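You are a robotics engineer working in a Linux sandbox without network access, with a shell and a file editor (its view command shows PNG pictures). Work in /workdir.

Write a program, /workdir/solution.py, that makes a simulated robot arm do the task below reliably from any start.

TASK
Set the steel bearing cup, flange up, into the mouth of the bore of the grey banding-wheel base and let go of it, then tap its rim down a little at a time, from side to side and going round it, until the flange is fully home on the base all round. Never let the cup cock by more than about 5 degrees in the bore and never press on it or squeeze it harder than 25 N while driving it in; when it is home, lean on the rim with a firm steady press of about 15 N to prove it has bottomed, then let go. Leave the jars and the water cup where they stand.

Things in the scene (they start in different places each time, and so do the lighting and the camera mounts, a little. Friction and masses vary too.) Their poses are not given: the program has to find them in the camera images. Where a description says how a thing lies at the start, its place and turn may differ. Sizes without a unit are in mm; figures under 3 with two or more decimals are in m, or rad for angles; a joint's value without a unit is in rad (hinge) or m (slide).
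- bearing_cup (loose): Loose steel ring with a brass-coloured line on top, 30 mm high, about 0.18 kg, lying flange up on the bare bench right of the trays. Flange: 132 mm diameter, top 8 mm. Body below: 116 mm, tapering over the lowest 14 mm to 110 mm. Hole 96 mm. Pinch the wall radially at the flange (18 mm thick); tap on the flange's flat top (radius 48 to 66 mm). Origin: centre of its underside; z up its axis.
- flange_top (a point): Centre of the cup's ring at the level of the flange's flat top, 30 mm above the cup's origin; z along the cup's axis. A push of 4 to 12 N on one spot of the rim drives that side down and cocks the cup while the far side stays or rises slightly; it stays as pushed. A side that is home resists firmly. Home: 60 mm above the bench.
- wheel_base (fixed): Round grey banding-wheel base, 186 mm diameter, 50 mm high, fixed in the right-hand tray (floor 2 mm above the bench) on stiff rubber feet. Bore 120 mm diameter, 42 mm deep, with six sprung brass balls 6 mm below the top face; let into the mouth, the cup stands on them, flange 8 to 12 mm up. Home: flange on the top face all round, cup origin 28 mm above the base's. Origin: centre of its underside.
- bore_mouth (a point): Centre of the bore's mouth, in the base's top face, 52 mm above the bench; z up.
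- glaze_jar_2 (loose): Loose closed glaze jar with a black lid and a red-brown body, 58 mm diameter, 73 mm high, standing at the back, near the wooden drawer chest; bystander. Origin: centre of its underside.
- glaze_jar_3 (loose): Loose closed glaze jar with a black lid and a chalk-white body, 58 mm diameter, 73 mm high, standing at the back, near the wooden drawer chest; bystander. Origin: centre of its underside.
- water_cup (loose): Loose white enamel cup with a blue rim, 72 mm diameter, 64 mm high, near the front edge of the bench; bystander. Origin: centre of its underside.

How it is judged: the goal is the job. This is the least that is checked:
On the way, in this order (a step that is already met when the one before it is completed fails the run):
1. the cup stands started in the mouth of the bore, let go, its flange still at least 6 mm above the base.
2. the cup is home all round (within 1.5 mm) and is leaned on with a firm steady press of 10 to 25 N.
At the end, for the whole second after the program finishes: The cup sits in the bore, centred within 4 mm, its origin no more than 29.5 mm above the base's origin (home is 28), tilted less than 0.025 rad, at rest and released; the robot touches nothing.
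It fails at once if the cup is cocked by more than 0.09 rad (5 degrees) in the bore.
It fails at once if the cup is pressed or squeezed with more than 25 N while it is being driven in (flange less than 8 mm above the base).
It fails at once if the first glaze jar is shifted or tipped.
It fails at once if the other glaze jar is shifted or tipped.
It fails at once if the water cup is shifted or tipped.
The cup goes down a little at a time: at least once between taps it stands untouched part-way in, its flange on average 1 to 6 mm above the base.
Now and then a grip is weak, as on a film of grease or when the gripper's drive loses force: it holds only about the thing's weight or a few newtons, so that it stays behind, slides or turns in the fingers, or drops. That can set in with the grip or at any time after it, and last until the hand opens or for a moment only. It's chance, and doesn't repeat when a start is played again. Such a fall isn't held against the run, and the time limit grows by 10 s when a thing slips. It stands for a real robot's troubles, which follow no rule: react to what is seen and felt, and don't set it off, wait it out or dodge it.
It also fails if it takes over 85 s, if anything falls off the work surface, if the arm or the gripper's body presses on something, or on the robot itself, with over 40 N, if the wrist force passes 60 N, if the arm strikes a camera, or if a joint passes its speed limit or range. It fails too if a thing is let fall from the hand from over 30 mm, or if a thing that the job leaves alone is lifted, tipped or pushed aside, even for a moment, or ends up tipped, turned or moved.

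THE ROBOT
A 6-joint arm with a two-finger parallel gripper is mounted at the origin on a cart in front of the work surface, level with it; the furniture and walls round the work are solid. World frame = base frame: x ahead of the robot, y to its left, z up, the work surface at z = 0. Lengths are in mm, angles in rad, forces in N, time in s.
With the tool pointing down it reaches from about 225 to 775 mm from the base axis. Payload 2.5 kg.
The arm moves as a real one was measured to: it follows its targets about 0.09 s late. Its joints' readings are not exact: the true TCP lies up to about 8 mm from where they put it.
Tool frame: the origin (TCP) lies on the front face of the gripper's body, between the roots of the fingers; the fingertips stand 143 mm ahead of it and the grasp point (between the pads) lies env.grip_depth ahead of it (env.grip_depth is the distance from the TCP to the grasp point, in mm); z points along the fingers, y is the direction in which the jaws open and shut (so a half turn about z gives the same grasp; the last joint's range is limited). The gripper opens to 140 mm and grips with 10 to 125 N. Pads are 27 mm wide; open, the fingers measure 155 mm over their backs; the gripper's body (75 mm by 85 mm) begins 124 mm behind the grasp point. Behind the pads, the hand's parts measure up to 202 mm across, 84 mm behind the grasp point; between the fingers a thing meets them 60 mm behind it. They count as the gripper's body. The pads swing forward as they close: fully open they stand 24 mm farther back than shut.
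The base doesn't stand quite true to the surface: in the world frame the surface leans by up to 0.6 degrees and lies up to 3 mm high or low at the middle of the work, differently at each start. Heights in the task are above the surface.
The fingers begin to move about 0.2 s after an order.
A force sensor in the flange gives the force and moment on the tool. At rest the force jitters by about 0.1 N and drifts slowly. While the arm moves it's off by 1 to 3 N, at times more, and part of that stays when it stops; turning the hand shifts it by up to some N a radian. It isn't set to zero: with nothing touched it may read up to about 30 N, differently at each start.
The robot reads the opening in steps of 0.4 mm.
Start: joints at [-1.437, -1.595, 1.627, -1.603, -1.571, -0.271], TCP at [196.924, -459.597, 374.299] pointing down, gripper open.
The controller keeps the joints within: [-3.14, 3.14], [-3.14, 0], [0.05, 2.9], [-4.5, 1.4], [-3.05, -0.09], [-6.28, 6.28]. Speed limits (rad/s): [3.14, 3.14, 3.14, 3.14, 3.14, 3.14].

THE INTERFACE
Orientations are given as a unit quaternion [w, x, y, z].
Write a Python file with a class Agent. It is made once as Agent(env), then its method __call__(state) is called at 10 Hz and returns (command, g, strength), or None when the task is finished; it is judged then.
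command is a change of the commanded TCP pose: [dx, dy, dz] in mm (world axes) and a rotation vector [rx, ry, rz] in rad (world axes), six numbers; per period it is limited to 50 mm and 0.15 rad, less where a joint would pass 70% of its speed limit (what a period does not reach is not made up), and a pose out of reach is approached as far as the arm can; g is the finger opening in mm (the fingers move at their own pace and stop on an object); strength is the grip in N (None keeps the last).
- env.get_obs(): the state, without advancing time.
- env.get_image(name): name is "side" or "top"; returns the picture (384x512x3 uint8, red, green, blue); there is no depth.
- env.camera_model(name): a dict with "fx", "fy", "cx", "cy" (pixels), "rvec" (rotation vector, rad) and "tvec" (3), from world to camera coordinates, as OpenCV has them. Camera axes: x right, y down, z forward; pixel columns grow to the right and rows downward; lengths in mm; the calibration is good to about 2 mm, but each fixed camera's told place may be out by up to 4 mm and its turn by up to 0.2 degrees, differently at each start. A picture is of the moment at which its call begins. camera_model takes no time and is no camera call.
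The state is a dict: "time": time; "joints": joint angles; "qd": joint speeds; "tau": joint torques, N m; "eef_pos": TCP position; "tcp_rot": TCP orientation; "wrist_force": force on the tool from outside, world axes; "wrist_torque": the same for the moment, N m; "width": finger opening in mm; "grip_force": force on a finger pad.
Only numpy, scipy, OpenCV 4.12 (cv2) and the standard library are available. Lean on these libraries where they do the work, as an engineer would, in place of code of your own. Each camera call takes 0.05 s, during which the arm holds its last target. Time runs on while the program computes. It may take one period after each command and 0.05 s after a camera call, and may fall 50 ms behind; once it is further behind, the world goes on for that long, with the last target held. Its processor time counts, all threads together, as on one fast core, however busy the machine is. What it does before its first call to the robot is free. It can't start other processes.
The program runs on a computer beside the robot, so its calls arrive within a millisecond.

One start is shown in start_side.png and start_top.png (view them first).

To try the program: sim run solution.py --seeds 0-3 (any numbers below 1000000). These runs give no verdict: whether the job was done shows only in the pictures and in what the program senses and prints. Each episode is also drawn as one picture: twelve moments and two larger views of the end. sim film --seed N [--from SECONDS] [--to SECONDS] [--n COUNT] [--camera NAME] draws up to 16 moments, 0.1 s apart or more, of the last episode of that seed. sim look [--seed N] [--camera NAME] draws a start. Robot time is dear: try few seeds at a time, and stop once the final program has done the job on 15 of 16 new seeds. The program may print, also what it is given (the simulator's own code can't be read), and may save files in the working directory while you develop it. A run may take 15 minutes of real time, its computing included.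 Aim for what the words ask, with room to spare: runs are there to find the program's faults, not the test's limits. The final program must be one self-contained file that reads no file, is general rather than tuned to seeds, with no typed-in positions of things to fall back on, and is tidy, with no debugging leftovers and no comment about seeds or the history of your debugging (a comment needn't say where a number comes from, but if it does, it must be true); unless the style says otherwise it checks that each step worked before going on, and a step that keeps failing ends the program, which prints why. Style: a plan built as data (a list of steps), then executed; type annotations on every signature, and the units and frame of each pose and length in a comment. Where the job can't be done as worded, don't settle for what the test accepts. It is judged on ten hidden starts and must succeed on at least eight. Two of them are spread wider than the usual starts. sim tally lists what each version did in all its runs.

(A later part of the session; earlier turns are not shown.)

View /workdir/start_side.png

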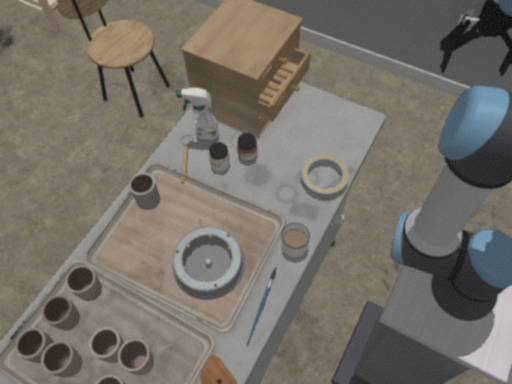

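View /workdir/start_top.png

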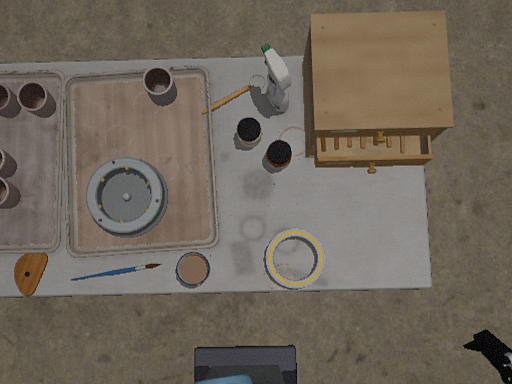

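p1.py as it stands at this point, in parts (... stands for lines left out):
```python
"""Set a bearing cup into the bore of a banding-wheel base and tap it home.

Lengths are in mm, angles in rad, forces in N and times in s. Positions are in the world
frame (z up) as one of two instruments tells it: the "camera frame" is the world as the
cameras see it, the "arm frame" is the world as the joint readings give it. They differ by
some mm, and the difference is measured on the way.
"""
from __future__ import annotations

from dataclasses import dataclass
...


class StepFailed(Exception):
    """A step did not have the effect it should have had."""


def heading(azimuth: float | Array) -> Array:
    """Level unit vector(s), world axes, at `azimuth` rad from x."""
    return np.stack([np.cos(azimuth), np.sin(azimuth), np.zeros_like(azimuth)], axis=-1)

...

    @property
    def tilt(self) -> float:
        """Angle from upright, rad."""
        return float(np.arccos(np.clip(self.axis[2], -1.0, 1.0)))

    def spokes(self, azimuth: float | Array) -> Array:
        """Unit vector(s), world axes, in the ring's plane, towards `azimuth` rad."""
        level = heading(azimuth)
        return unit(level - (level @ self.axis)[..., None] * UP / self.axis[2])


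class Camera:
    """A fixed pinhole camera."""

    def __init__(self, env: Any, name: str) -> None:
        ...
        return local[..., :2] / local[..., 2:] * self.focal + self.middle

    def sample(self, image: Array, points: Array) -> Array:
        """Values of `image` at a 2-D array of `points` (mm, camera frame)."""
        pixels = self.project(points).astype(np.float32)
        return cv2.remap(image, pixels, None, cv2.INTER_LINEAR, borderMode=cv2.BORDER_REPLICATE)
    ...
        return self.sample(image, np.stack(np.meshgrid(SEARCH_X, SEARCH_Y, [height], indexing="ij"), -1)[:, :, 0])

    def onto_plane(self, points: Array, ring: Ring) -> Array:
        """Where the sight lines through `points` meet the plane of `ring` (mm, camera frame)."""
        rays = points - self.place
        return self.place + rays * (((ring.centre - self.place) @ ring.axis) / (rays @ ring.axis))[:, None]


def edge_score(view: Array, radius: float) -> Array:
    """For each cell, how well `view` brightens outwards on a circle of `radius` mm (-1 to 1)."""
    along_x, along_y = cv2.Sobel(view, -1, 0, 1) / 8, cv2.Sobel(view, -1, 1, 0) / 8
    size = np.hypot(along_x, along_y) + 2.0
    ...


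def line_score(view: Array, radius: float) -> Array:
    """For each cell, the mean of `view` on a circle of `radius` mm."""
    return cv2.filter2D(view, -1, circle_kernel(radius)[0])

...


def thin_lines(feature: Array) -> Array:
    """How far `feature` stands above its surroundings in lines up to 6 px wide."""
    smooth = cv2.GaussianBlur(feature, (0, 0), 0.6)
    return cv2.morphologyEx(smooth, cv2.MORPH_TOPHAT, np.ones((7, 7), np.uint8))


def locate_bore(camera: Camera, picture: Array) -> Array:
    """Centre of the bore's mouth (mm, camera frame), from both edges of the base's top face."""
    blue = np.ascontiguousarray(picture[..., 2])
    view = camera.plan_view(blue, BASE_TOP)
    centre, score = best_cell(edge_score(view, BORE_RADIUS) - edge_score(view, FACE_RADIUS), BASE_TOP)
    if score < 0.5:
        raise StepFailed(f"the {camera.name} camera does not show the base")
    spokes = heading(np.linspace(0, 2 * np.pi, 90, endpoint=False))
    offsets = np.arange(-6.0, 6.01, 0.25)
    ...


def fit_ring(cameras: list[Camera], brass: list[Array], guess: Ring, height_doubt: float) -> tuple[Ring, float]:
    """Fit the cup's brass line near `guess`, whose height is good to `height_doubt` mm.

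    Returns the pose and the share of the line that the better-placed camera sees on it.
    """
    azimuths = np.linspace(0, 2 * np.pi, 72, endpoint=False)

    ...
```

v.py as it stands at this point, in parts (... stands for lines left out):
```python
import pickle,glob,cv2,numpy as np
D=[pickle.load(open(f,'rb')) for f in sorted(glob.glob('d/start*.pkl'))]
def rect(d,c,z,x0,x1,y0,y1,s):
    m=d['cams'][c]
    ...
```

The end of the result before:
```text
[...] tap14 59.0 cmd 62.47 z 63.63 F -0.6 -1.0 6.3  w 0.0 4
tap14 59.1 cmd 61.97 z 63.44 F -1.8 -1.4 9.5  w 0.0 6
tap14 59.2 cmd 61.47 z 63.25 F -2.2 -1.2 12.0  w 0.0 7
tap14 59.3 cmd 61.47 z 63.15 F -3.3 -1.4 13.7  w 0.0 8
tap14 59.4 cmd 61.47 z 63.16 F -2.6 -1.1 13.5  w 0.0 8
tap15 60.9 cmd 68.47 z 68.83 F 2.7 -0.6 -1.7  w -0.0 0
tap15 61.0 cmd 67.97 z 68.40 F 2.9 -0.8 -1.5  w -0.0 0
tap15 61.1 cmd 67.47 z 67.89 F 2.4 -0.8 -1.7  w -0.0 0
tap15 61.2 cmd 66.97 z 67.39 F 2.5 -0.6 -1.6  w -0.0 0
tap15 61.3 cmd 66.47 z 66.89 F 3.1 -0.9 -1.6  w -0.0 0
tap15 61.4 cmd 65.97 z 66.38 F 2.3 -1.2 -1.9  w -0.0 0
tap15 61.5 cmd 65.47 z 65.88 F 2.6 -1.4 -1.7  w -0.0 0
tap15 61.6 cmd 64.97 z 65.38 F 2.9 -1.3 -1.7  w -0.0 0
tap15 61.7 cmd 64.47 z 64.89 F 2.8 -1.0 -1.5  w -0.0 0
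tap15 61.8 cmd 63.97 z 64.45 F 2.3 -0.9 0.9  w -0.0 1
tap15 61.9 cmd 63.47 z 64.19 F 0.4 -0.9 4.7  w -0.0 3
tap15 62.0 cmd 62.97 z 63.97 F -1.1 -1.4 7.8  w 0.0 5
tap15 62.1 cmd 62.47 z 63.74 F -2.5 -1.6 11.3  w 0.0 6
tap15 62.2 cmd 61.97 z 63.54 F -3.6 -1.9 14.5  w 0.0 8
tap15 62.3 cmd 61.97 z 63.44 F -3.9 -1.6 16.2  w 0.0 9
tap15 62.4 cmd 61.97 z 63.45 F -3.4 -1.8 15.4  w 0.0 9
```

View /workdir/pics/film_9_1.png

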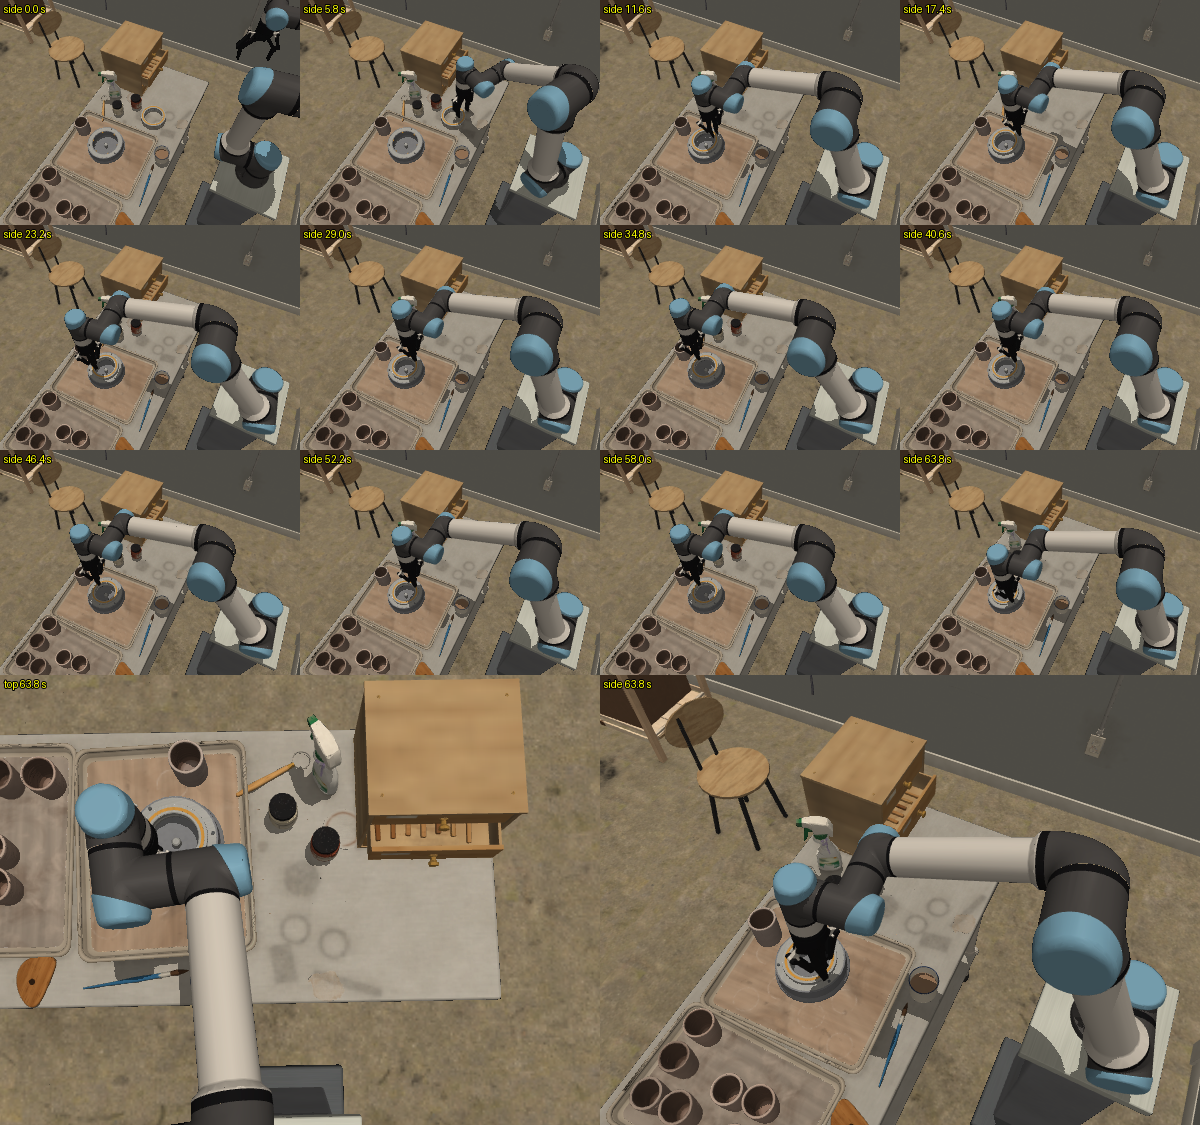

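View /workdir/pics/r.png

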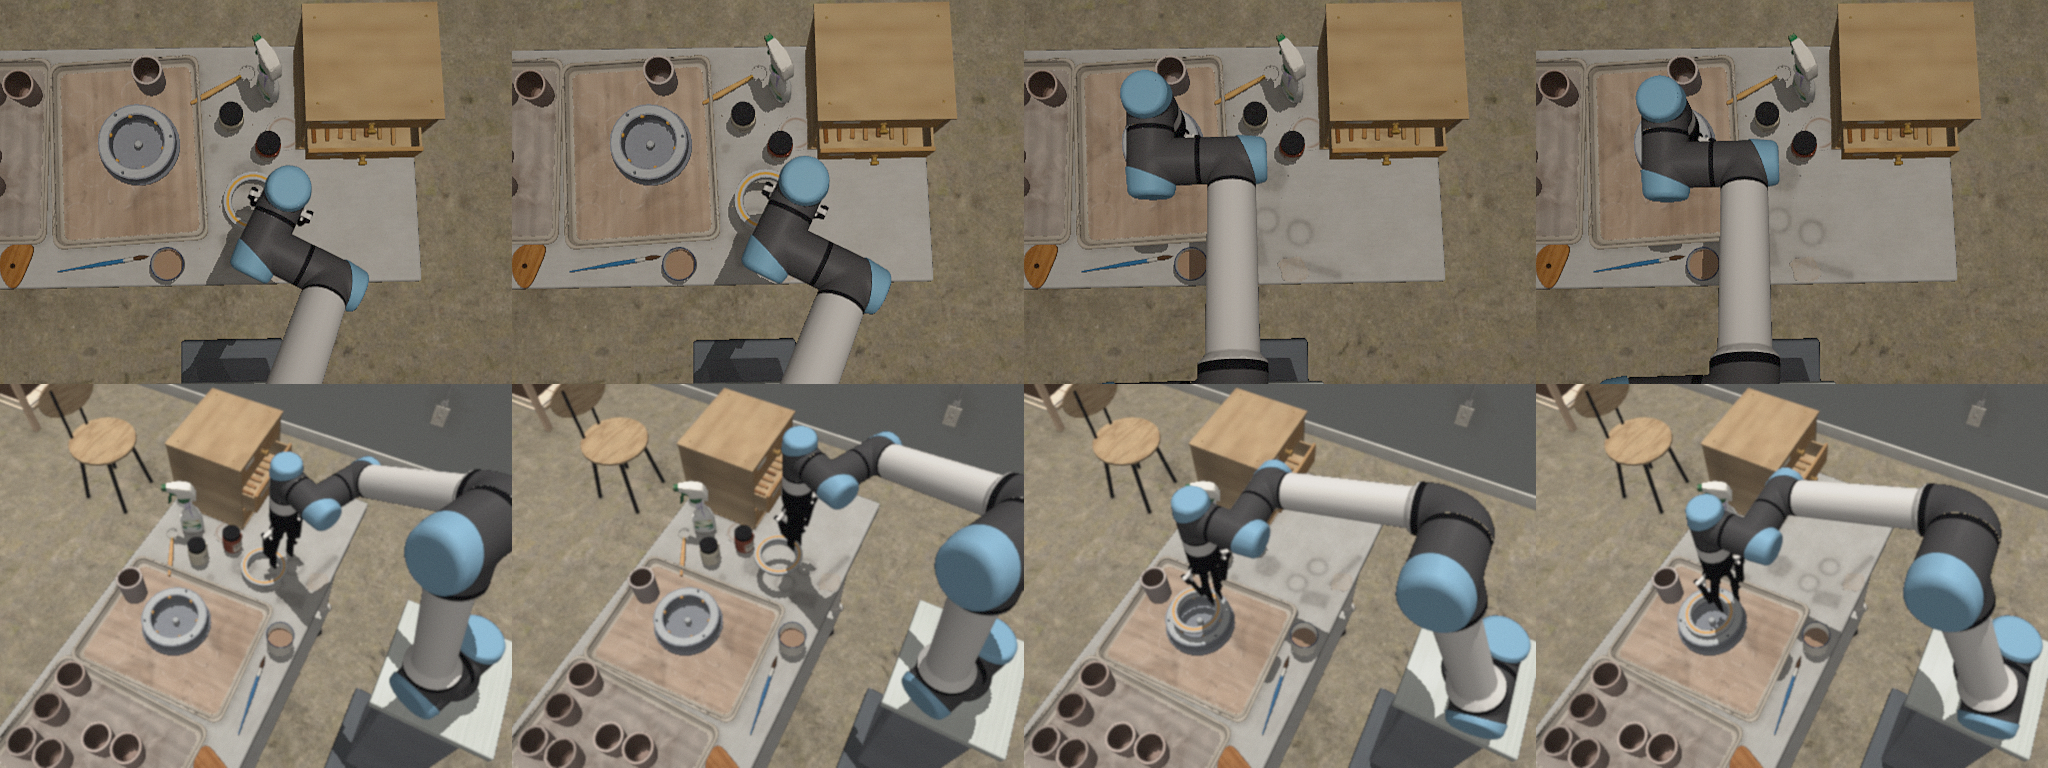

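```bash
cd /workdir; cat > dev.py <<'E'
"""Set a bearing cup into the bore of a banding-wheel base and tap it home.

Lengths are in mm, angles in rad, forces in N and times in s. Positions are in the world
frame (z up) as one of two instruments tells it: the "camera frame" is the world as the
cameras see it, the "arm frame" is the world as the joint readings give it. The two differ
by some mm; heights are therefore felt with the fingertips, and the cup is lined up with
the bore by seeing both in the same camera.
"""
from __future__ import annotations

from dataclasses import dataclass
from typing import Any, Callable, Generator, Optional

import cv2
import numpy as np
from scipy.ndimage import gaussian_filter1d
from scipy.optimize import least_squares
from scipy.spatial.transform import Rotation, Slerp

cv2.setNumThreads(1)

Array = np.ndarray
Command = tuple[Array, float, float]  # TCP change (mm and rad, world axes), opening mm, grip N
Motion = Generator[Command, None, Any]

UP = np.array([0.0, 0.0, 1.0])
LEVEL = np.array([1.0, 1.0, 0.0])  # multiplying by it drops a vector's height
PERIOD = 0.1  # s

# Sizes of the things, mm; heights are above the bench.
CUP_HEIGHT = 30.0
CUP_RADIUS = 66.0
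RIM_RADIUS = 57.0  # middle of the flange's top, where the brass line runs
FLANGE = 8.0  # thickness of the flange from top to bottom
BORE_RADIUS = 60.0
FACE_RADIUS = 85.0  # outer edge of the base's top face
BASE_RADIUS = 93.0
BASE_TOP = 52.0
JAR_RADIUS, JAR_HEIGHT = 29.0, 73.0
WATER_RADIUS, WATER_HEIGHT = 36.0, 64.0
FINGERTIP = np.array([0.0, 0.0, 143.0])  # mm, tool frame

# The grid on which things are looked for, mm, camera frame: the space ahead of the arm.
CELL = 2.5
SEARCH_X = np.arange(250.0, 900.0, CELL)
SEARCH_Y = np.arange(-500.0, 500.0, CELL)

# Handling.
TRAVEL_HEIGHT = 115.0  # mm, empty fingertips above the bench
CARRY_GAP = 13.0  # mm, from the carried cup's underside down to the base's face
FEEL_OPENING = 10.0  # mm, narrower than the wall, so a fingertip meets what is aimed at
PINCH_OPENING = 52.0  # mm
PINCH_DEPTH = 12.0  # mm, fingertips below the flange's top
PINCH_WIDTHS = (13.0, 23.0)  # mm, openings that mean the wall is between the pads
CARRY_GRIP = 45.0  # N
GENTLE_GRIP = 16.0  # N, whenever the cup is in the bore
START_GAP = 12.0  # mm, flange above the base's face when the cup is let go

# Tapping.
TAP_RADIUS = 55.0  # mm, from the cup's axis
TAP_DEPTH = 2.0  # mm, gained by each pair of opposite taps
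TAP_CLEARANCE = 4.5  # mm, fingertips above the rim between taps
TAP_TURN = 3 * np.pi / 8  # rad, round the rim from one pair to the next
MAX_PAIRS = 12
FIRM_FORCE = 13.5  # N, more than it takes to move a side that is not home
PROOF_FORCE = 15.0  # N
HOME_TOLERANCE = 2.5  # mm, allows for the lean of the base in the arm frame
BASE_STIFFNESS = 20.0  # N/mm, of the base on its rubber feet
BUMP_FORCE = 25.0  # N, ends any free move


class StepFailed(Exception):
    """A step did not have the effect it should have had."""


def heading(azimuth: float | Array) -> Array:
    """Level unit vector(s), world axes, at `azimuth` rad from x."""
    return np.stack([np.cos(azimuth), np.sin(azimuth), np.zeros_like(azimuth)], axis=-1)


def azimuth_of(vector: Array) -> float:
    """Direction of `vector` (world axes) seen from above, rad from x."""
    return float(np.arctan2(vector[1], vector[0]))


def unit(vector: Array) -> Array:
    return vector / np.linalg.norm(vector, axis=-1, keepdims=True)


def at_height(point: Array, height: float) -> Array:
    """`point` moved straight up or down to `height` (mm, in the point's own frame)."""
    return np.array([point[0], point[1], height])


def level_distance(a: Array, b: Array) -> Array:
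    """Distance (mm) seen from above between points in the same frame."""
    return np.linalg.norm((a - b)[..., :2], axis=-1)


# ---------------------------------------------------------------------------- vision


@dataclass
class Ring:
    """Pose of the top of the cup's flange."""

    centre: Array  # mm, camera frame
    axis: Array  # unit vector, world axes

    @property
    def tilt(self) -> float:
        """Angle from upright, rad."""
        return float(np.arccos(np.clip(self.axis[2], -1.0, 1.0)))

    def spokes(self, azimuth: float | Array) -> Array:
        """Unit vector(s), world axes, in the ring's plane, towards `azimuth` rad."""
        level = heading(azimuth)
        return unit(level - (level @ self.axis)[..., None] * UP / self.axis[2])


@dataclass
class Obstacle:
    """Something round that the hand and the cup keep away from."""

    centre: Array  # mm, camera frame
    radius: float  # mm


class Camera:
    """A fixed pinhole camera."""

    def __init__(self, env: Any, name: str) -> None:
        model = env.camera_model(name)
        self.env, self.name = env, name
        self.focal = np.array([model["fx"], model["fy"]])  # px
        self.middle = np.array([model["cx"], model["cy"]])  # px
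        self.rotation = Rotation.from_rotvec(np.ravel(model["rvec"])).as_matrix()  # world to lens axes
        self.place = -self.rotation.T @ np.ravel(model["tvec"])  # mm, camera frame

    def picture(self) -> Array:
        return self.env.get_image(self.name).astype(np.float32)

    def sample(self, image: Array, points: Array) -> Array:
        """Values of `image` at a 2-D array of `points` (mm, camera frame)."""
        local = (points - self.place) @ self.rotation.T
        pixels = (local[..., :2] / local[..., 2:] * self.focal + self.middle).astype(np.float32)
        return cv2.remap(image, pixels, None, cv2.INTER_LINEAR, borderMode=cv2.BORDER_REPLICATE)

    def plan_view(self, image: Array, height: float) -> Array:
        """`image` laid onto the search grid at `height` (mm, camera frame)."""
        grid = np.stack(np.meshgrid(SEARCH_X, SEARCH_Y, [height], indexing="ij"), axis=-1)
        return self.sample(image, grid[:, :, 0])

    def onto_plane(self, points: Array, ring: Ring) -> Array:
        """Where the sight lines through `points` meet the plane of `ring` (mm, camera frame)."""
        rays = points - self.place
        return self.place + rays * (((ring.centre - self.place) @ ring.axis) / (rays @ ring.axis))[:, None]

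    def register(self, seen: Array, agreed: Array) -> None:
        """Correct the mount so that two landmarks `seen` appear at `agreed` (mm, camera frame)."""
        ratio = complex(*(agreed[1] - agreed[0])[:2]) / complex(*(seen[1] - seen[0])[:2])
        turn = Rotation.from_rotvec(np.angle(ratio) * UP).as_matrix()
        self.place = agreed[0] + abs(ratio) * turn @ (self.place - seen[0])
        self.rotation = self.rotation @ turn.T


def circle_kernel(radius: float) -> tuple[Array, Array, Array]:
    """A thin circle of `radius` mm on the search grid: weights, and the outward x and y."""
    reach = int(radius / CELL) + 4
    x, y = np.mgrid[-reach:reach + 1, -reach:reach + 1] * CELL
    distance = np.hypot(x, y) + 1e-6
    weight = np.exp(-0.5 * ((distance - radius) / CELL) ** 2)
    return (weight / weight.sum()).astype(np.float32), x / distance, y / distance


def edge_score(view: Array, radius: float) -> Array:
    """For each cell, how well `view` brightens outwards on a circle of `radius` mm (-1 to 1)."""
    along_x, along_y = cv2.Sobel(view, -1, 0, 1) / 8, cv2.Sobel(view, -1, 1, 0) / 8
    size = np.hypot(along_x, along_y) + 2.0
    weight, out_x, out_y = circle_kernel(radius)
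    return cv2.filter2D(along_x / size, -1, weight * out_x) + cv2.filter2D(along_y / size, -1, weight * out_y)


def line_score(view: Array, radius: float) -> Array:
    """For each cell, the mean of `view` on a circle of `radius` mm."""
    return cv2.filter2D(view, -1, circle_kernel(radius)[0])


def best_cells(score: Array, height: float, count: int = 1) -> list[tuple[Array, float]]:
    """Places (mm, camera frame, at `height`) and values of the highest separate scores."""
    score, found = score.copy(), []
    for _ in range(count):
        row, column = np.unravel_index(np.argmax(score), score.shape)
        found.append((np.array([SEARCH_X[row], SEARCH_Y[column], height]), float(score[row, column])))
        score[np.hypot(SEARCH_X[:, None] - SEARCH_X[row], SEARCH_Y - SEARCH_Y[column]) < 45.0] = 0.0
    return found


def thin_lines(feature: Array) -> Array:
    """How far `feature` stands above its surroundings in lines up to 6 px wide."""
    smooth = cv2.GaussianBlur(feature, (0, 0), 0.6)
    return cv2.morphologyEx(smooth, cv2.MORPH_TOPHAT, np.ones((7, 7), np.uint8))


def brassiness(picture: Array) -> Array:
    """Strength of thin yellow lines in `picture`; the cup's line gives about 1 or more."""
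    return thin_lines((picture[..., 0] + picture[..., 1]) / 2 - picture[..., 2]) / 30


def peaks_along(profiles: Array, offsets: Array) -> tuple[Array, Array]:
    """Offset (mm) and strength of each row's peak; the strength is 0 if it lies at an end."""
    index = profiles.argmax(axis=1)
    return offsets[index], profiles.max(axis=1) * ((index > 0) & (index < len(offsets) - 1))


def locate_bore(camera: Camera, picture: Array) -> Array:
    """Centre of the bore's mouth (mm, camera frame), from both edges of the base's top face."""
    blue = np.ascontiguousarray(picture[..., 2])
    view = camera.plan_view(blue, BASE_TOP)
    centre, score = best_cells(edge_score(view, BORE_RADIUS) - edge_score(view, FACE_RADIUS), BASE_TOP)[0]
    if score < 0.6:
        raise StepFailed(f"the {camera.name} camera does not show the base")
    spokes = heading(np.linspace(0, 2 * np.pi, 90, endpoint=False))
    offsets = np.arange(-6.0, 6.01, 0.25)  # mm, outwards
    edges = []
    for radius, sign in ((BORE_RADIUS, 1.0), (FACE_RADIUS, -1.0)):
        profiles = camera.sample(blue, centre + spokes[:, None] * (radius + offsets)[:, None])
        offset, strength = peaks_along(sign * gaussian_filter1d(profiles, 4, axis=1, order=1), offsets)
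        edges.append((centre + spokes * (radius + offset)[:, None])[strength > 0.4, :2])

    def misses(p: Array) -> Array:
        """Distances (mm) of the edge points from circles about p[:2] with the radii p[2:]."""
        return np.concatenate([np.linalg.norm(edge - p[:2], axis=1) - r for edge, r in zip(edges, p[2:])])

    fit = least_squares(misses, [*centre[:2], BORE_RADIUS, FACE_RADIUS], loss="cauchy", f_scale=0.7)
    return at_height(fit.x, BASE_TOP)


def locate_bystanders(cameras: list[Camera], pictures: list[Array]) -> list[Obstacle]:
    """The water cup, by its blue rim, and whatever has a round black top like the jars."""
    slack = np.ones((3, 3), np.uint8)
    rims, lids = [], []
    for camera, picture in zip(cameras, pictures):
        blue_line = np.minimum(thin_lines(picture[..., 2] - picture[..., 0]) / 10, 1.0)
        rims.append(cv2.dilate(line_score(camera.plan_view(blue_line, WATER_HEIGHT), WATER_RADIUS - 1), slack))
        grey = camera.plan_view(picture.max(axis=2), JAR_HEIGHT)
        dark = cv2.blur((grey < 0.45 * np.median(grey)).astype(np.float32), (13, 13))
        lids.append(cv2.dilate(dark * edge_score(grey, JAR_RADIUS - 1), slack))
    return [Obstacle(centre, radius)
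            for scores, radius, height, count in ((rims, WATER_RADIUS, WATER_HEIGHT, 2),
                                                  (lids, JAR_RADIUS, JAR_HEIGHT, 6))
            for centre, score in best_cells(np.minimum(*scores), height, count) if score > 0.3]


def fit_ring(cameras: list[Camera], brass: list[Array], guess: Ring, height_doubt: float) -> tuple[Ring, float]:
    """Fit the cup's brass line near `guess`, whose height is good to `height_doubt` mm.

    Returns the pose and the share of the line that the cameras see on it.
    """
    azimuths = np.linspace(0, 2 * np.pi, 72, endpoint=False)
    start = np.array([*guess.centre, *(guess.axis[:2] / guess.axis[2]), RIM_RADIUS])  # centre, slopes, radius
    doubt = np.array([30.0, 30.0, height_doubt, 0.5, 0.5, 0.5])

    def pose(p: Array) -> Ring:
        return Ring(p[:3], unit(np.array([p[3], p[4], 1.0])))

    def misses(p: Array, seen: list[Array]) -> Array:
        """Distances (mm) of the points `seen` (mm, camera frame) from the line."""
        ring = pose(p)
        points = np.vstack([camera.onto_plane(s, ring) for camera, s in zip(cameras, seen)])
        return np.linalg.norm(points - ring.centre, axis=1) - p[5]

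    def residuals(p: Array, seen: list[Array]) -> Array:
        # The prior is split into many small terms so that the robust loss does not discount it.
        return np.concatenate([misses(p, seen), np.repeat((p - start) / doubt / 6, 36)])

    params, seen = start, []
    for window, scale in ((14.0, 3.0), (7.0, 1.0), (4.0, 0.6)):  # mm
        ring, offsets, seen = pose(params), np.arange(-window, window + 0.01, 0.25), []
        spokes = ring.spokes(azimuths)
        for camera, image in zip(cameras, brass):
            profiles = camera.sample(image, ring.centre + spokes[:, None] * (RIM_RADIUS + offsets)[:, None])
            offset, strength = peaks_along(gaussian_filter1d(profiles, 6, axis=1), offsets)
            seen.append((ring.centre + spokes * (RIM_RADIUS + offset)[:, None])[strength > 0.4])
        params = least_squares(residuals, params, args=(seen,), loss="cauchy", f_scale=scale,
                               x_scale=[1, 1, 1, 0.02, 0.02, 1], max_nfev=15).x
    return pose(params), float(np.sum(np.abs(misses(params, seen)) < 1.5) / (len(azimuths) * len(cameras)))


def locate_standing_cup(camera: Camera, picture: Array) -> Array:
    """Centre of the flange's top (mm, camera frame) of a cup that stands on the bench."""
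    brass = brassiness(picture)
    score = line_score(camera.plan_view(np.minimum(brass, 1.0), CUP_HEIGHT), RIM_RADIUS)
    ring, share = fit_ring([camera], [brass], Ring(best_cells(score, CUP_HEIGHT)[0][0], UP), 0.1)
    if share < 0.5:
        raise StepFailed(f"the {camera.name} camera does not show the cup")
    return at_height(ring.centre, CUP_HEIGHT)


def locate_cup_anywhere(cameras: list[Camera], pictures: list[Array]) -> Ring:
    """Pose of a cup that may lean on something or lie on top of it."""
    brass = [brassiness(picture) for picture in pictures]
    soft = [cv2.GaussianBlur(np.minimum(image, 1.0), (0, 0), 1.0) for image in brass]
    axes = [UP] + [np.cos(tilt) * UP + np.sin(tilt) * direction
                   for tilt, count in ((0.2, 6), (0.4, 10), (0.6, 14), (0.8, 16))  # rad
                   for direction in heading(np.linspace(0, 2 * np.pi, count, endpoint=False))]
    azimuths = np.linspace(0, 2 * np.pi, 16, endpoint=False)
    circles = np.array([RIM_RADIUS * Ring(np.zeros(3), axis).spokes(azimuths) for axis in axes])
    shifts = np.mgrid[-20:21:5, -20:21:5, 0:1].reshape(3, -1).T  # mm, world axes
    heights = np.arange(CUP_HEIGHT, BASE_TOP + CUP_HEIGHT + 5, 7.0)  # mm, camera frame
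    view = cv2.dilate(cameras[0].plan_view(soft[0], BASE_TOP), np.ones((3, 3), np.uint8))
    for rough, _ in best_cells(line_score(view, RIM_RADIUS - 2), BASE_TOP, 4):
        ray = rough - cameras[0].place
        centres = np.vstack([rough + ray * (height - BASE_TOP) / ray[2] + shifts for height in heights])
        points = centres[:, None] + circles.reshape(-1, 3)
        votes = sum(camera.sample(image, points) for camera, image in zip(cameras, soft))
        votes = votes.reshape(len(centres), len(axes), -1).sum(axis=2)
        centre, axis = np.unravel_index(np.argmax(votes), votes.shape)
        ring, share = fit_ring(cameras, brass, Ring(centres[centre], axes[axis]), 10.0)
        print('   anywhere',ring.centre.round(1),ring.axis.round(3),round(share,2))#D
        if share > 0.6:
            return ring
    raise StepFailed("the cup is nowhere to be seen flange up")


# ---------------------------------------------------------------------------- motion


class Arm:
    """Moves the fingertips (mm, arm frame). Each motion yields one command per period."""

    def __init__(self, state: dict[str, Any]) -> None:
        self.state = state
        self.turn = Rotation.from_quat(state["tcp_rot"], scalar_first=True)  # commanded, tool to world axes
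        self.target = self.tip  # commanded fingertips, mm, arm frame
        self.opening = FEEL_OPENING  # mm
        self.grip = GENTLE_GRIP  # N
        self.zero = np.array(state["wrist_force"])  # N, world axes, read with nothing touched

    @property
    def tip(self) -> Array:
        """Where the fingertips are, mm, arm frame."""
        turn = Rotation.from_quat(self.state["tcp_rot"], scalar_first=True)
        return self.state["eef_pos"] + turn.apply(FINGERTIP)

    @property
    def force(self) -> Array:
        """Force on the hand, N, world axes."""
        return self.state["wrist_force"] - self.zero

    @property
    def width(self) -> float:
        """Opening of the fingers, mm."""
        return float(self.state["width"])

    def step(self, target: Array, turn: Optional[Rotation] = None) -> Motion:
        """Spend one period heading for `target` (mm, arm frame) and the orientation `turn`."""
        turn = self.turn if turn is None else turn
        shift = (target - turn.apply(FINGERTIP)) - (self.target - self.turn.apply(FINGERTIP))
        command = np.concatenate([shift, (turn * self.turn.inv()).as_rotvec()])
        self.target, self.turn = target, turn
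        yield command, self.opening, self.grip

    def wait(self, seconds: float) -> Motion:
        for _ in range(round(seconds / PERIOD)):
            yield from self.step(self.target)

    def tare(self, plausible: float = np.inf) -> Motion:
        """Come to rest and zero the force, unless it reads over `plausible` N."""
        yield from self.wait(0.2)
        if abs(self.force[2]) < plausible:
            self.zero = np.array(self.state["wrist_force"])

    def fingers(self, opening: float, grip: float) -> Motion:
        """Drive the fingers towards `opening` mm with `grip` N and wait until they stop."""
        self.opening, self.grip = opening, grip
        yield from self.wait(0.3)
        for _ in range(15):
            before = self.width
            yield from self.wait(PERIOD)
            if abs(self.width - before) < 0.5:
                return

    def move(self, goal: Array, turn: Optional[Rotation] = None, *, speed: float = 300.0,
             bend: Array = np.zeros(3), lever: Array = np.zeros(3),
             watch: Optional[Callable[[], None]] = None) -> Motion:
        """Bring the point `lever` (mm from the fingertips, tool axes) to `goal` (mm, arm frame).

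        The path bows out by `bend` (mm, world axes) at its middle, `speed` (mm/s) is its
        greatest mean speed, and `watch` is called every period.
        """
        turn = self.turn if turn is None else turn
        start = self.target + self.turn.apply(lever)
        turns = Slerp([0, 1], Rotation.concatenate([self.turn, turn]))
        length = np.linalg.norm(goal - start) + np.linalg.norm(bend)
        seconds = max(length / speed, np.sqrt(length / 300.0), (turn * self.turn.inv()).magnitude() / 0.8)
        periods = max(1, int(np.ceil(seconds / PERIOD)))
        for share in (1 - np.cos(np.pi * np.arange(1, periods + 1) / periods)) / 2:
            point = start + (goal - start) * share + 4 * share * (1 - share) * bend
            yield from self.step(point - turns(share).apply(lever), turns(share))
            if np.linalg.norm(self.force) > BUMP_FORCE and goal[2] < start[2] + 1.0:
                yield from self.step(self.tip)
                raise StepFailed("the hand bumped into something")
            if watch is not None:
                watch()

    def rise_to(self, height: float) -> Motion:
        """Go straight up, if the fingertips are below `height` (mm, arm frame)."""
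        if self.target[2] < height:
            yield from self.move(at_height(self.target, height))

    def advance(self, distance: float, pace: float, limit: float) -> Motion:
        """Go `distance` mm along the fingers at `pace` mm a period; True if `limit` N ends it."""
        ahead = self.turn.apply(UP)
        count = int(np.ceil(distance / pace))
        for _ in range(count):
            yield from self.step(self.target + ahead * distance / count)
            if -self.force @ ahead > limit:
                return True
        return False

    def feel(self, expected: float, doubt: float, pace: float) -> Motion:
        """Touch a surface within `doubt` mm of the height `expected`; returns its height (mm, arm frame)."""
        yield from self.move(at_height(self.target, expected + doubt))
        yield from self.wait(PERIOD)
        yield from self.tare()
        if not (yield from self.advance(2 * doubt, pace, 3.5)):
            raise StepFailed("the fingertips felt nothing where a surface should be")
        height = float(self.tip[2])
        yield from self.step(at_height(self.target, height + 2.0))
        return height


# ---------------------------------------------------------------------------- the job


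class Job:
    """What is known of the scene, and the steps of the work."""

    def __init__(self, env: Any, arm: Arm) -> None:
        self.arm = arm
        self.top, self.side = Camera(env, "top"), Camera(env, "side")
        self.cameras = [self.top, self.side]
        self.parking, self.parking_turn = arm.target, arm.turn  # mm, arm frame: out of the cameras' view
        self.bystanders: list[Obstacle] = []
        self.bore = np.zeros(3)  # centre of the mouth, mm, camera frame
        self.cup = Ring(np.zeros(3), UP)  # where the cup was last seen out of the hand
        self.clear_spot = np.zeros(3)  # the flange's top where the cup first stood, mm, camera frame
        self.offset = np.zeros(3)  # arm frame minus camera frame, mm
        self.face = 0.0  # height of the base's top face, mm, arm frame
        self.lever = np.zeros(3)  # fingertips to the centre of the held flange's top, mm, tool axes
        self.pinch_width = 0.0  # mm, opening when the cup was taken; 0 with an empty hand
        self.start_gap = START_GAP  # mm, flange above the face before the first tap
        self.tap_azimuth = 0.0  # rad, round the rim

    # ---- geometry and checks

    @property
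    def held_centre(self) -> Array:
        """Where the centre of the held flange's top is sent, mm, arm frame."""
        return self.arm.target + self.arm.turn.apply(self.lever)

    @property
    def carry_height(self) -> float:
        """Height of the flange's top while it is carried, mm, arm frame."""
        return self.face + CARRY_GAP + CUP_HEIGHT

    def cup_is_started(self) -> bool:
        """Whether the cup was last seen standing in the bore."""
        return bool(level_distance(self.cup.centre, self.bore) < 6.0 and self.cup.tilt < 0.1
                    and self.cup.centre[2] < BASE_TOP + CUP_HEIGHT - 4.0)

    def cup_lies_flat(self) -> bool:
        """Whether the cup was last seen flat on the bench or the tray's floor, or started."""
        return self.cup_is_started() or (self.cup.tilt < 0.06 and self.cup.centre[2] < CUP_HEIGHT + 9.0)

    def handy_side(self, centre: Array) -> Array:
        """Side of a cup at `centre` (mm, camera frame) that is near the arm and hides little of it."""
        return unit(unit((centre - self.side.place) * LEVEL) - unit(centre * LEVEL))

    def hand_turn(self, outward: Array, axis: Array) -> Rotation:
        """Orientation with the fingers against `axis` and the jaws along `outward` (world axes)."""
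        turns = [Rotation.from_matrix(np.column_stack([np.cross(jaws, -axis), jaws, -axis]))
                 for jaws in (outward, -outward)]
        return min(turns, key=lambda turn: (turn * self.parking_turn.inv()).magnitude())

    def pinch_side(self, wanted: Array) -> Array:
        """The spoke of the cup (world axes) nearest to `wanted` that leaves the outer finger room."""
        spokes = self.cup.spokes(np.linspace(0, 2 * np.pi, 36, endpoint=False))
        finger = self.cup.centre + spokes * (RIM_RADIUS + PINCH_OPENING / 2 + 8.0)  # mm, camera frame
        obstacles = self.bystanders + ([Obstacle(self.bore, BASE_RADIUS)] if self.cup_lies_flat() else [])
        cramped = sum(np.maximum(0.0, 50.0 + o.radius - level_distance(finger, o.centre)) for o in obstacles)
        return spokes[np.argmax(spokes @ wanted - cramped / 10)]

    def detour(self, start: Array, goal: Array) -> Array:
        """Bend (mm, world axes) that keeps the cup from the bystanders between two points (mm, camera frame)."""
        across = heading(azimuth_of(goal - start) + np.pi / 2)
        share = np.linspace(0, 1, 30)[:, None]
        sizes = np.linspace(-0.4, 0.4, 33) * level_distance(start, goal)
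        paths = start + (goal - start) * share + sizes[:, None, None] * 4 * share * (1 - share) * across
        cost = 0.005 * sizes ** 2
        for o in self.bystanders:
            cramped = np.maximum(0.0, 50.0 + CUP_RADIUS + o.radius - level_distance(paths, o.centre))
            cost = cost + np.mean(cramped ** 2, axis=1)
        return across * sizes[np.argmin(cost)]

    def see_cup(self, expected: Array) -> Ring:
        """The cup near `expected` (mm, camera frame, height known), as the side camera sees it."""
        ring, share = fit_ring([self.side], [brassiness(self.side.picture())], Ring(expected, UP), 0.2)
        print('   see %.1f'%self.arm.state['time'],(ring.centre-expected).round(1),ring.axis.round(3),round(share,2),self.arm.width,self.arm.state['grip_force'].__round__(1))#D
        if share < 0.45:
            raise StepFailed("the cup is not where it should be")
        return ring

    def check_pinch(self) -> None:
        if abs(self.arm.width - self.pinch_width) > 3.0:
            raise StepFailed("the cup slipped in the fingers")

    def sight_held_cup(self, tolerance: float) -> Motion:
        """See that the cup hangs level within `tolerance` mm of its place, and update the offset."""
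        yield from self.arm.wait(0.2)
        expected = self.held_centre - self.offset
        ring = self.see_cup(expected)
        self.check_pinch()
        if ring.tilt > 0.055 or level_distance(ring.centre, expected) > tolerance:
            raise StepFailed("the cup has shifted in the fingers")
        self.offset = self.offset + (expected - ring.centre) * LEVEL

    # ---- handling

    def travel(self, goal: Array, turn: Rotation) -> Motion:
        """Take the empty hand over everything to above `goal` (mm, arm frame)."""
        yield from self.arm.rise_to(TRAVEL_HEIGHT)
        yield from self.arm.move(at_height(goal, max(goal[2], TRAVEL_HEIGHT)), turn, speed=320.0)

    def close_on_wall(self, rim: Array, outward: Array) -> Motion:
        """Straddle the wall from just above the point `rim` (mm, arm frame) and pinch it."""
        arm, axis = self.arm, -self.arm.turn.apply(UP)
        yield from arm.move(rim - axis * 3.0)
        if (yield from arm.advance(PINCH_DEPTH - 3.0, 1.3, 6.0)):
            self.bystanders.append(Obstacle(rim - self.offset + outward * PINCH_OPENING / 2, 0.0))
            raise StepFailed("a finger landed on something beside the wall")
        yield from arm.fingers(0.0, CARRY_GRIP)
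        if not PINCH_WIDTHS[0] < arm.width < PINCH_WIDTHS[1]:
            raise StepFailed(f"the fingers closed to {arm.width:.0f} mm, which is not the wall")
        self.pinch_width = arm.width
        self.lever = arm.turn.inv().apply(PINCH_DEPTH * axis - RIM_RADIUS * outward)

    def bring_cup(self, goal: Array, watch: Optional[Callable[[], None]] = None) -> Motion:
        """Carry the cup level to above `goal` (mm, camera frame), with the hand on its handy side."""
        arm, start = self.arm, self.held_centre
        jaws = self.handy_side(goal) * -np.sign(self.lever[1])
        turn = Rotation.from_matrix(np.column_stack([np.cross(jaws, -UP), jaws, -UP]))
        yield from arm.move(at_height(goal + self.offset, start[2]), turn, speed=220.0, lever=self.lever,
                            bend=self.detour(start - self.offset, goal), watch=watch)

    def set_aside(self) -> Motion:
        """Stand the held cup on the clear spot; a cup that droops is levelled by the bench."""
        arm = self.arm
        if level_distance(self.held_centre - self.offset, self.clear_spot) > 25.0:
            yield from arm.rise_to(arm.target[2] + max(0.0, self.carry_height + 15.0 - self.held_centre[2]))
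            yield from self.bring_cup(self.clear_spot)
        yield from arm.tare(plausible=3.0)
        arm.grip = GENTLE_GRIP
        bench = self.offset[2] + CUP_HEIGHT  # mm, arm frame, flange's top when the cup stands
        blocked = False
        for gap, pace in ((14.0, 4.0), (-8.0, 1.0)):  # mm above the bench, mm a period
            if not blocked and self.held_centre[2] > bench + gap:
                blocked = yield from arm.advance(self.held_centre[2] - bench - gap, pace, 9.0)
        yield from arm.step(arm.tip)
        yield from self.open_hand()

    def open_hand(self) -> Motion:
        self.pinch_width = 0.0
        yield from self.arm.fingers(PINCH_OPENING - 8.0, GENTLE_GRIP)

    def recover(self) -> Motion:
        """Get rid of the cup safely, if it is still held, and lift the hand clear."""
        yield from self.arm.wait(0.3)
        if self.pinch_width and self.arm.width > 6.0:
            yield from self.set_aside()
        elif self.arm.opening == 0.0 and self.arm.width > 6.0:
            yield from self.open_hand()
        self.pinch_width = 0.0
        yield from self.arm.rise_to(TRAVEL_HEIGHT)

    # ---- tapping

    def rim_gap(self) -> float:
        """Gap (mm) between the face and the flange under the fingertips, were they lifted off."""
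        return float(self.arm.tip[2] + max(0.0, self.arm.force[2]) / BASE_STIFFNESS - self.face - FLANGE)

    def hop(self, gap: float) -> Motion:
        """Go over to the rim at the tap azimuth, clear of a flange `gap` mm above the face."""
        height = self.face + FLANGE + gap + TAP_CLEARANCE  # mm, arm frame
        yield from self.arm.rise_to(height)
        spot = self.bore + self.offset + TAP_RADIUS * heading(self.tap_azimuth)
        yield from self.arm.move(at_height(spot, height), bend=6.0 * UP)
        yield from self.arm.tare(plausible=2.5)

    def push(self, gap: float) -> Motion:
        """Push the rim down to `gap` mm, or until it is firm; returns the gap and whether it was."""
        arm = self.arm
        for _ in range(40):
            load = arm.force[2]
            pace = min(0.8, 0.045 * (FIRM_FORCE + 4.0 - load))  # mm a period, slower as the load grows
            if load > FIRM_FORCE or self.rim_gap() < gap + pace:
                break
            yield from arm.step(arm.target - pace * UP)
        yield from arm.wait(PERIOD)
        print('   tap %.1f az %.1f want %.1f got %.2f F %.1f'%(arm.state['time'],self.tap_azimuth%6.283,gap,self.rim_gap(),arm.force[2]),arm.force[:2].round(1))#D
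        return self.rim_gap(), bool(arm.force[2] > FIRM_FORCE - 1.0)

    # ---- the steps

    def survey(self) -> Motion:
        """Find the bore, the cup and the bystanders, and make the two cameras agree on them."""
        yield from self.arm.wait(PERIOD)
        pictures = [camera.picture() for camera in self.cameras]
        seen = np.array([[locate_bore(camera, picture), locate_standing_cup(camera, picture)]
                         for camera, picture in zip(self.cameras, pictures)])
        if np.max(level_distance(seen[0], seen[1])) > 25.0:
            raise StepFailed("the cameras disagree on where the base and the cup are")
        self.bore, self.clear_spot = agreed = seen.mean(axis=0)
        for camera, landmarks in zip(self.cameras, seen):
            camera.register(landmarks, agreed)
        self.cup = Ring(self.clear_spot, UP)
        self.bystanders = locate_bystanders(self.cameras, pictures)
        print('  ',agreed.round(0).tolist(),(seen[0]-seen[1])[:,:2].round(1).tolist(),[o.centre[:2].tolist() for o in self.bystanders])#D

    def gauge_base(self) -> Motion:
        """Feel the height of the base's top face."""
        outward = self.handy_side(self.bore)
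        yield from self.travel(self.bore + outward * (BORE_RADIUS + FACE_RADIUS) / 2, self.hand_turn(outward, UP))
        self.face = (yield from self.arm.feel(BASE_TOP, 15.0, 1.0)) + 0.3
        self.offset[2] = self.face - BASE_TOP
        print('   face',round(self.face,1))#D

    def find_cup(self) -> Motion:
        """Get out of the cameras' way and look for the cup afresh."""
        yield from self.travel(self.parking, self.parking_turn)
        yield from self.arm.wait(PERIOD)
        self.cup = locate_cup_anywhere(self.cameras, [camera.picture() for camera in self.cameras])
        self.start_gap = START_GAP + 2.0

    def lay_cup_flat(self) -> Motion:
        """Take a cup that leans on something by its high side and stand it on the clear spot."""
        arm, cup = self.arm, self.cup
        uphill = unit(-cup.axis * LEVEL) if cup.tilt > 0.1 else self.handy_side(cup.centre)
        outward = self.pinch_side(uphill)
        rim = cup.centre + self.offset + RIM_RADIUS * outward
        arm.opening = PINCH_OPENING
        yield from self.travel(rim + 40.0 * cup.axis, self.hand_turn(outward, cup.axis))
        yield from arm.move(rim + 15.0 * cup.axis)
        yield from arm.tare()
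        yield from self.close_on_wall(rim, outward)
        yield from arm.rise_to(arm.target[2] + 25.0)
        self.check_pinch()
        yield from self.set_aside()
        yield from arm.rise_to(arm.target[2] + 30.0)
        self.cup = self.see_cup(self.clear_spot)
        if not self.cup_lies_flat():
            raise StepFailed("the cup still does not lie flat")

    def pick_up(self) -> Motion:
        """Feel the flange's top, pinch the wall there and lift the cup."""
        arm, centre = self.arm, self.cup.centre
        outward = unit(self.pinch_side(self.handy_side(centre)) * LEVEL)
        rim = at_height(centre, CUP_HEIGHT) + self.offset + RIM_RADIUS * outward
        arm.opening = FEEL_OPENING
        yield from self.travel(rim, self.hand_turn(outward, UP))
        rim[2] = yield from arm.feel(rim[2], 10.0, 0.6)
        yield from arm.fingers(PINCH_OPENING, GENTLE_GRIP)
        yield from self.close_on_wall(rim, outward)
        pinched = self.see_cup(at_height(centre, rim[2] - self.offset[2]))
        self.offset = self.offset * UP + (self.held_centre - pinched.centre) * LEVEL
        print('   rim',round(rim[2],1),'offset',self.offset.round(1))#D
        yield from arm.move(at_height(self.held_centre, self.carry_height), lever=self.lever, watch=self.check_pinch)
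        yield from self.sight_held_cup(3.0)

    def carry(self) -> Motion:
        """Bring the cup over the bore and line it up by sight."""
        yield from self.bring_cup(self.bore, self.check_pinch)
        for tolerance in (12.0, 3.0, 3.0):  # mm
            yield from self.sight_held_cup(tolerance)
            goal = at_height(self.bore + self.offset, self.carry_height)
            error = level_distance(goal, self.held_centre)
            yield from self.arm.move(goal, lever=self.lever, watch=self.check_pinch)
            if error < 1.5:
                return
        raise StepFailed("the cup does not line up with the bore")

    def start_cup(self) -> Motion:
        """Lower the cup into the mouth, yielding sideways, until it stands on the balls."""
        arm = self.arm
        body = CUP_HEIGHT - FLANGE  # mm, the flange's gap when the underside is level with the face
        yield from arm.tare()
        yield from arm.move(at_height(self.held_centre, self.face + CUP_HEIGHT + 3.0), lever=self.lever,
                            watch=self.check_pinch)
        arm.grip = GENTLE_GRIP
        gap = body + 3.0  # mm
        while gap > START_GAP and arm.force[2] < 7.0 and arm.width > 6.0:
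            sideways = arm.force * LEVEL
            size = np.linalg.norm(sideways) + 1e-6
            give = sideways / size * min(0.6, 0.15 * max(0.0, size - 1.0))  # mm
            pace = min(1.0, gap - START_GAP + 1e-6)  # mm a period
            yield from arm.step(arm.target + give - pace * UP)
            gap -= pace
            print('     ins %.1f'%gap,arm.force.round(1),arm.width,round(arm.state['grip_force']))#D2
        if gap > body - 4.0 and arm.width > 6.0:
            arm.grip = CARRY_GRIP
            raise StepFailed("the cup caught on the edge of the mouth")
        self.start_gap = min(gap, body - 4.0)

    def let_go(self) -> Motion:
        """Open the hand, lift it off and see that the cup stands in the mouth."""
        yield from self.open_hand()
        yield from self.arm.rise_to(self.face + CUP_HEIGHT + 5.0)
        self.cup = self.see_cup(at_height(self.bore, BASE_TOP + FLANGE + min(self.start_gap, START_GAP)))
        if not self.cup_is_started():
            raise StepFailed("the cup does not stand in the mouth of the bore")

    def tap_home(self) -> Motion:
        """Tap opposite sides down in turn, going round the rim, until four in a row are firm."""
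        arm = self.arm
        arm.opening = 0.0
        if level_distance(arm.target, self.bore) > BASE_RADIUS:
            yield from self.travel(self.bore + self.offset, self.hand_turn(self.handy_side(self.bore), UP))
        yield from arm.wait(0.3)
        yield from arm.tare()
        self.tap_azimuth = azimuth_of(-self.cup.axis)  # the high side goes first
        gap, sides_home = self.start_gap, 0
        for _ in range(MAX_PAIRS):
            aim = gap - TAP_DEPTH if gap > TAP_DEPTH + 0.8 else -HOME_TOLERANCE - 1.0
            reached = []
            for turn in (np.pi, TAP_TURN):
                yield from self.hop(gap)
                depth, firm = yield from self.push(aim)
                if depth < -HOME_TOLERANCE:
                    raise StepFailed("the fingertips missed the rim")
                reached.append(depth)
                sides_home = sides_home + 1 if firm and depth < HOME_TOLERANCE else 0
                self.tap_azimuth += turn
            gap = self.start_gap = max(0.0, float(np.mean(reached)))
            if sides_home >= 4:
                return
        raise StepFailed(f"the flange stays {gap:.1f} mm above the base")

    def prove(self) -> Motion:
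        """Lean steadily on the rim and check that it does not give."""
        arm = self.arm
        yield from self.hop(self.start_gap)
        yield from self.push(-HOME_TOLERANCE - 1.0)
        gaps, loads = [], []
        for _ in range(22):
            yield from arm.step(arm.target - np.clip(0.03 * (PROOF_FORCE - arm.force[2]), -0.3, 0.1) * UP)
            gaps.append(self.rim_gap())
            loads.append(arm.force[2])
        print('   lean',np.round(loads[::3],1),np.round(gaps[::3],2))#D
        steady = np.max(np.abs(np.array(loads[-15:]) - PROOF_FORCE)) < 3.0
        if not steady or np.ptp(gaps) > 0.5 or abs(gaps[-1]) > HOME_TOLERANCE:
            raise StepFailed("the rim gave way under the press")

    def withdraw(self) -> Motion:
        """Lift the hand away and see that the cup stays seated."""
        arm = self.arm
        yield from arm.rise_to(TRAVEL_HEIGHT)
        yield from arm.move(at_height(self.bore + BASE_RADIUS * self.handy_side(self.bore), TRAVEL_HEIGHT + 30.0))
        yield from arm.wait(0.2)
        self.cup = self.see_cup(self.bore + FLANGE * UP)
        if not self.cup_is_started():
            raise StepFailed("the cup is not seen seated in the bore")


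@dataclass(frozen=True)
class Step:
    """One entry of the plan."""

    name: str
    run: Callable[[Job], Motion]
    on_failure: str  # name of the step to go on with, once the hand is clear
    skip_if: Optional[Callable[[Job], bool]] = None
    only_after_failure: bool = False
    tries: int = 3


PLAN: list[Step] = [
    Step("survey", Job.survey, on_failure="survey"),
    Step("gauge the base", Job.gauge_base, on_failure="gauge the base", tries=2),
    Step("find the cup again", Job.find_cup, on_failure="find the cup again", only_after_failure=True),
    Step("lay the cup flat", Job.lay_cup_flat, on_failure="find the cup again", skip_if=Job.cup_lies_flat),
    Step("pick up", Job.pick_up, on_failure="find the cup again", skip_if=Job.cup_is_started, tries=4),
    Step("carry", Job.carry, on_failure="find the cup again", skip_if=Job.cup_is_started),
    Step("start the cup", Job.start_cup, on_failure="find the cup again", skip_if=Job.cup_is_started),
    Step("let go", Job.let_go, on_failure="find the cup again", skip_if=Job.cup_is_started),
    Step("tap home", Job.tap_home, on_failure="tap home", tries=2),
    Step("prove", Job.prove, on_failure="tap home", tries=2),
    Step("withdraw", Job.withdraw, on_failure="withdraw", tries=2),
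]


def execute(plan: list[Step], job: Job) -> Motion:
    """Run the steps in order, going back after a failure until a step has used up its tries."""
    names = [step.name for step in plan]
    failures = dict.fromkeys(names, 0)
    index, resumed = 0, False
    while index < len(plan):
        step = plan[index]
        skip = (step.only_after_failure and not resumed) or (step.skip_if is not None and step.skip_if(job))
        try:
            if not skip:
                print('%.1f'%job.arm.state['time'],step.name)#D
                yield from step.run(job)
            index, resumed = index + 1, False
        except StepFailed as reason:
            failures[step.name] += 1
            print(f"{job.arm.state['time']:.1f} s: '{step.name}' failed: {reason}")
            try:
                yield from job.recover()
            except StepFailed as trouble:
                print(f"Stopped: could not get clear: {trouble}")
                return
            if failures[step.name] >= step.tries:
                print(f"Stopped: '{step.name}' failed {step.tries} times")
                return
            index, resumed = names.index(step.on_failure), True
    print(f"{job.arm.state['time']:.1f} s: the cup is home and has stood the press")


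class Agent:
    """Feeds the plan's commands to the robot, one each period."""

    def __init__(self, env: Any) -> None:
        self.arm = Arm(env.get_obs())
        self.commands = execute(PLAN, Job(env, self.arm))

    def __call__(self, state: dict[str, Any]) -> Optional[Command]:
        self.arm.state = state
        return next(self.commands, None)
E
cat > t2.py <<'E'
import pickle,glob,time,sys
from dev import *
class Env:
    def __init__(s,d): s.d=d
    def camera_model(s,n): return s.d['cams'][n]
    def get_image(s,n): return s.d['ims'][n][0]
for f in sorted(glob.glob('d/start*.pkl')):
    e=Env(pickle.load(open(f,'rb')));t=time.process_time()
    j=Job(e,Arm(e.d['st']));list(j.survey());t1=time.process_time()
    locate_cup_anywhere(j.cameras,[c.picture() for c in j.cameras]);t2=time.process_time()
    j.see_cup(j.clear_spot)
    print(t1-t,t2-t1,time.process_time()-t2,j.detour(j.clear_spot,j.bore).round(),j.pinch_side(j.handy_side(j.clear_spot)).round(2))
E
python3 t2.py
```

```text
   [[673.0, 233.0, 52.0], [441.0, -167.0, 30.0]] [[0.3, -5.4], [-1.7, -8.4]] [[422.5, 102.5], [687.5, -255.0], [660.0, -12.5], [702.5, -95.0], [817.5, 452.5], [847.5, 167.5]]
   anywhere [ 440.8 -167.    30. ] [-0.007 -0.012  1.   ] 1.0
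   see 0.0 [-0.  0. -0.] [-0.007 -0.013  1.   ] 1.0 139.87 0.0
0.797938255 2.0729568479999996 0.01631607800000001 [-10.   6.   0.] [-0.77 -0.64  0.  ]
   [[679.0, 193.0, 52.0], [546.0, -64.0, 30.0]] [[-2.9, 4.5], [-2.3, 6.9]] [[407.5, 122.5], [547.5, -55.0], [665.0, -97.5], [732.5, -20.0], [807.5, 447.5], [837.5, 165.0]]
   anywhere [546.3 -63.7  30.2] [ 0.011 -0.012  1.   ] 1.0
   see 0.0 [-0. -0. -0.] [ 0.007 -0.     1.   ] 1.0 139.87 0.0
0.6170954989999995 0.4319527170000006 0.020259602999999515 [-90.  46.   0.] [-0.64 -0.77  0.  ]
   [[673.0, 253.0, 52.0], [522.0, -144.0, 30.0]] [[8.1, -4.0], [6.4, -5.5]] [[412.5, 137.5], [682.5, -265.0], [675.0, -52.5], [697.5, -120.0], [815.0, 450.0], [842.5, 165.0]]
   anywhere [ 522.3 -143.8   29.9] [ 0.001 -0.01   1.   ] 1.0
   see 0.0 [-0.  0. -0.] [ 0.    -0.008  1.   ] 1.0 139.87 0.0
0.6494217989999997 0.18119638000000027 0.01811576199999987 [-40.  15.   0.] [-0.64 -0.77  0.  ]
   [[592.0, 230.0, 52.0], [450.0, -65.0, 30.0]] [[-0.7, -4.4], [0.1, -2.4]] [[410.0, 127.5], [677.5, -315.0], [707.5, -125.0], [675.0, -17.5], [812.5, 445.0]]
   anywhere [449.9 -65.3  30.1] [-0.008 -0.011  1.   ] 1.0
   see 0.0 [ 0. -0. -0.] [-0.01  -0.002  1.   ] 1.0 139.87 0.0
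0.6569505909999993 0.1617716660000008 0.018513715999999292 [ 30. -14.  -0.] [-0.64 -0.77  0.  ]
   [[647.0, 206.0, 52.0], [528.0, -112.0, 30.0]] [[-2.4, -1.4], [-4.6, 1.3]] [[415.0, 135.0], [675.0, -312.5], [675.0, -37.5], [702.5, -127.5], [807.5, 445.0], [835.0, 162.5]]
   anywhere [ 528.3 -112.    30. ] [ 0.011 -0.01   1.   ] 1.0
   see 0.0 [ 0. -0. -0.] [ 0.01  -0.002  1.   ] 1.0 139.87 0.0
0.6252574710000012 0.16045691499999926 0.01749958699999965 [-32.  12.   0.] [-0.64 -0.77  0.  ]
   [[672.0, 183.0, 52.0], [485.0, -126.0, 30.0]] [[-1.3, -2.3], [-0.9, -0.5]] [[410.0, 115.0], [480.0, -95.0], [707.5, -7.5], [665.0, -110.0], [810.0, 445.0], [840.0, 162.5]]
   anywhere [ 484.7 -126.5   30. ] [-0.002 -0.014  1.   ] 1.0
   see 0.0 [ 0.1 -0.  -0. ] [-0.002 -0.012  1.   ] 1.0 139.87 0.0
0.6433989810000007 0.17627508800000058 0.018555618999998913 [15. -9. -0.] [-0.64 -0.77  0.  ]
   [[622.0, 229.0, 52.0], [533.0, -133.0, 30.0]] [[-1.8, -2.7], [-0.5, -2.0]] [[412.5, 75.0], [377.5, 272.5], [812.5, 447.5], [665.0, -27.5], [702.5, -137.5], [840.0, 162.5]]
   anywhere [ 533.  -132.6   30. ] [ 0.008 -0.009  1.   ] 1.0
   see 0.0 [ 0. -0. -0.] [ 0.005 -0.004  1.   ] 1.0 139.87 0.0
0.6142303119999983 0.2238493720000001 0.0172664900000008 [-27.   7.   0.] [-0.64 -0.77  0.  ]
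   [[673.0, 176.0, 52.0], [510.0, -63.0, 30.0]] [[1.4, -0.7], [1.3, -0.4]] [[410.0, 115.0], [677.5, -315.0], [700.0, -27.5], [712.5, -110.0], [815.0, 450.0], [845.0, 165.0]]
   anywhere [510.  -62.9  29.9] [ 0.    -0.008  1.   ] 1.0
   see 0.0 [ 0. -0. -0.] [ 0.002 -0.003  1.   ] 1.0 139.87 0.0
0.6315261460000006 0.19353373399999896 0.019252077000000867 [-6.  4.  0.] [-0.64 -0.77  0.  ]
```

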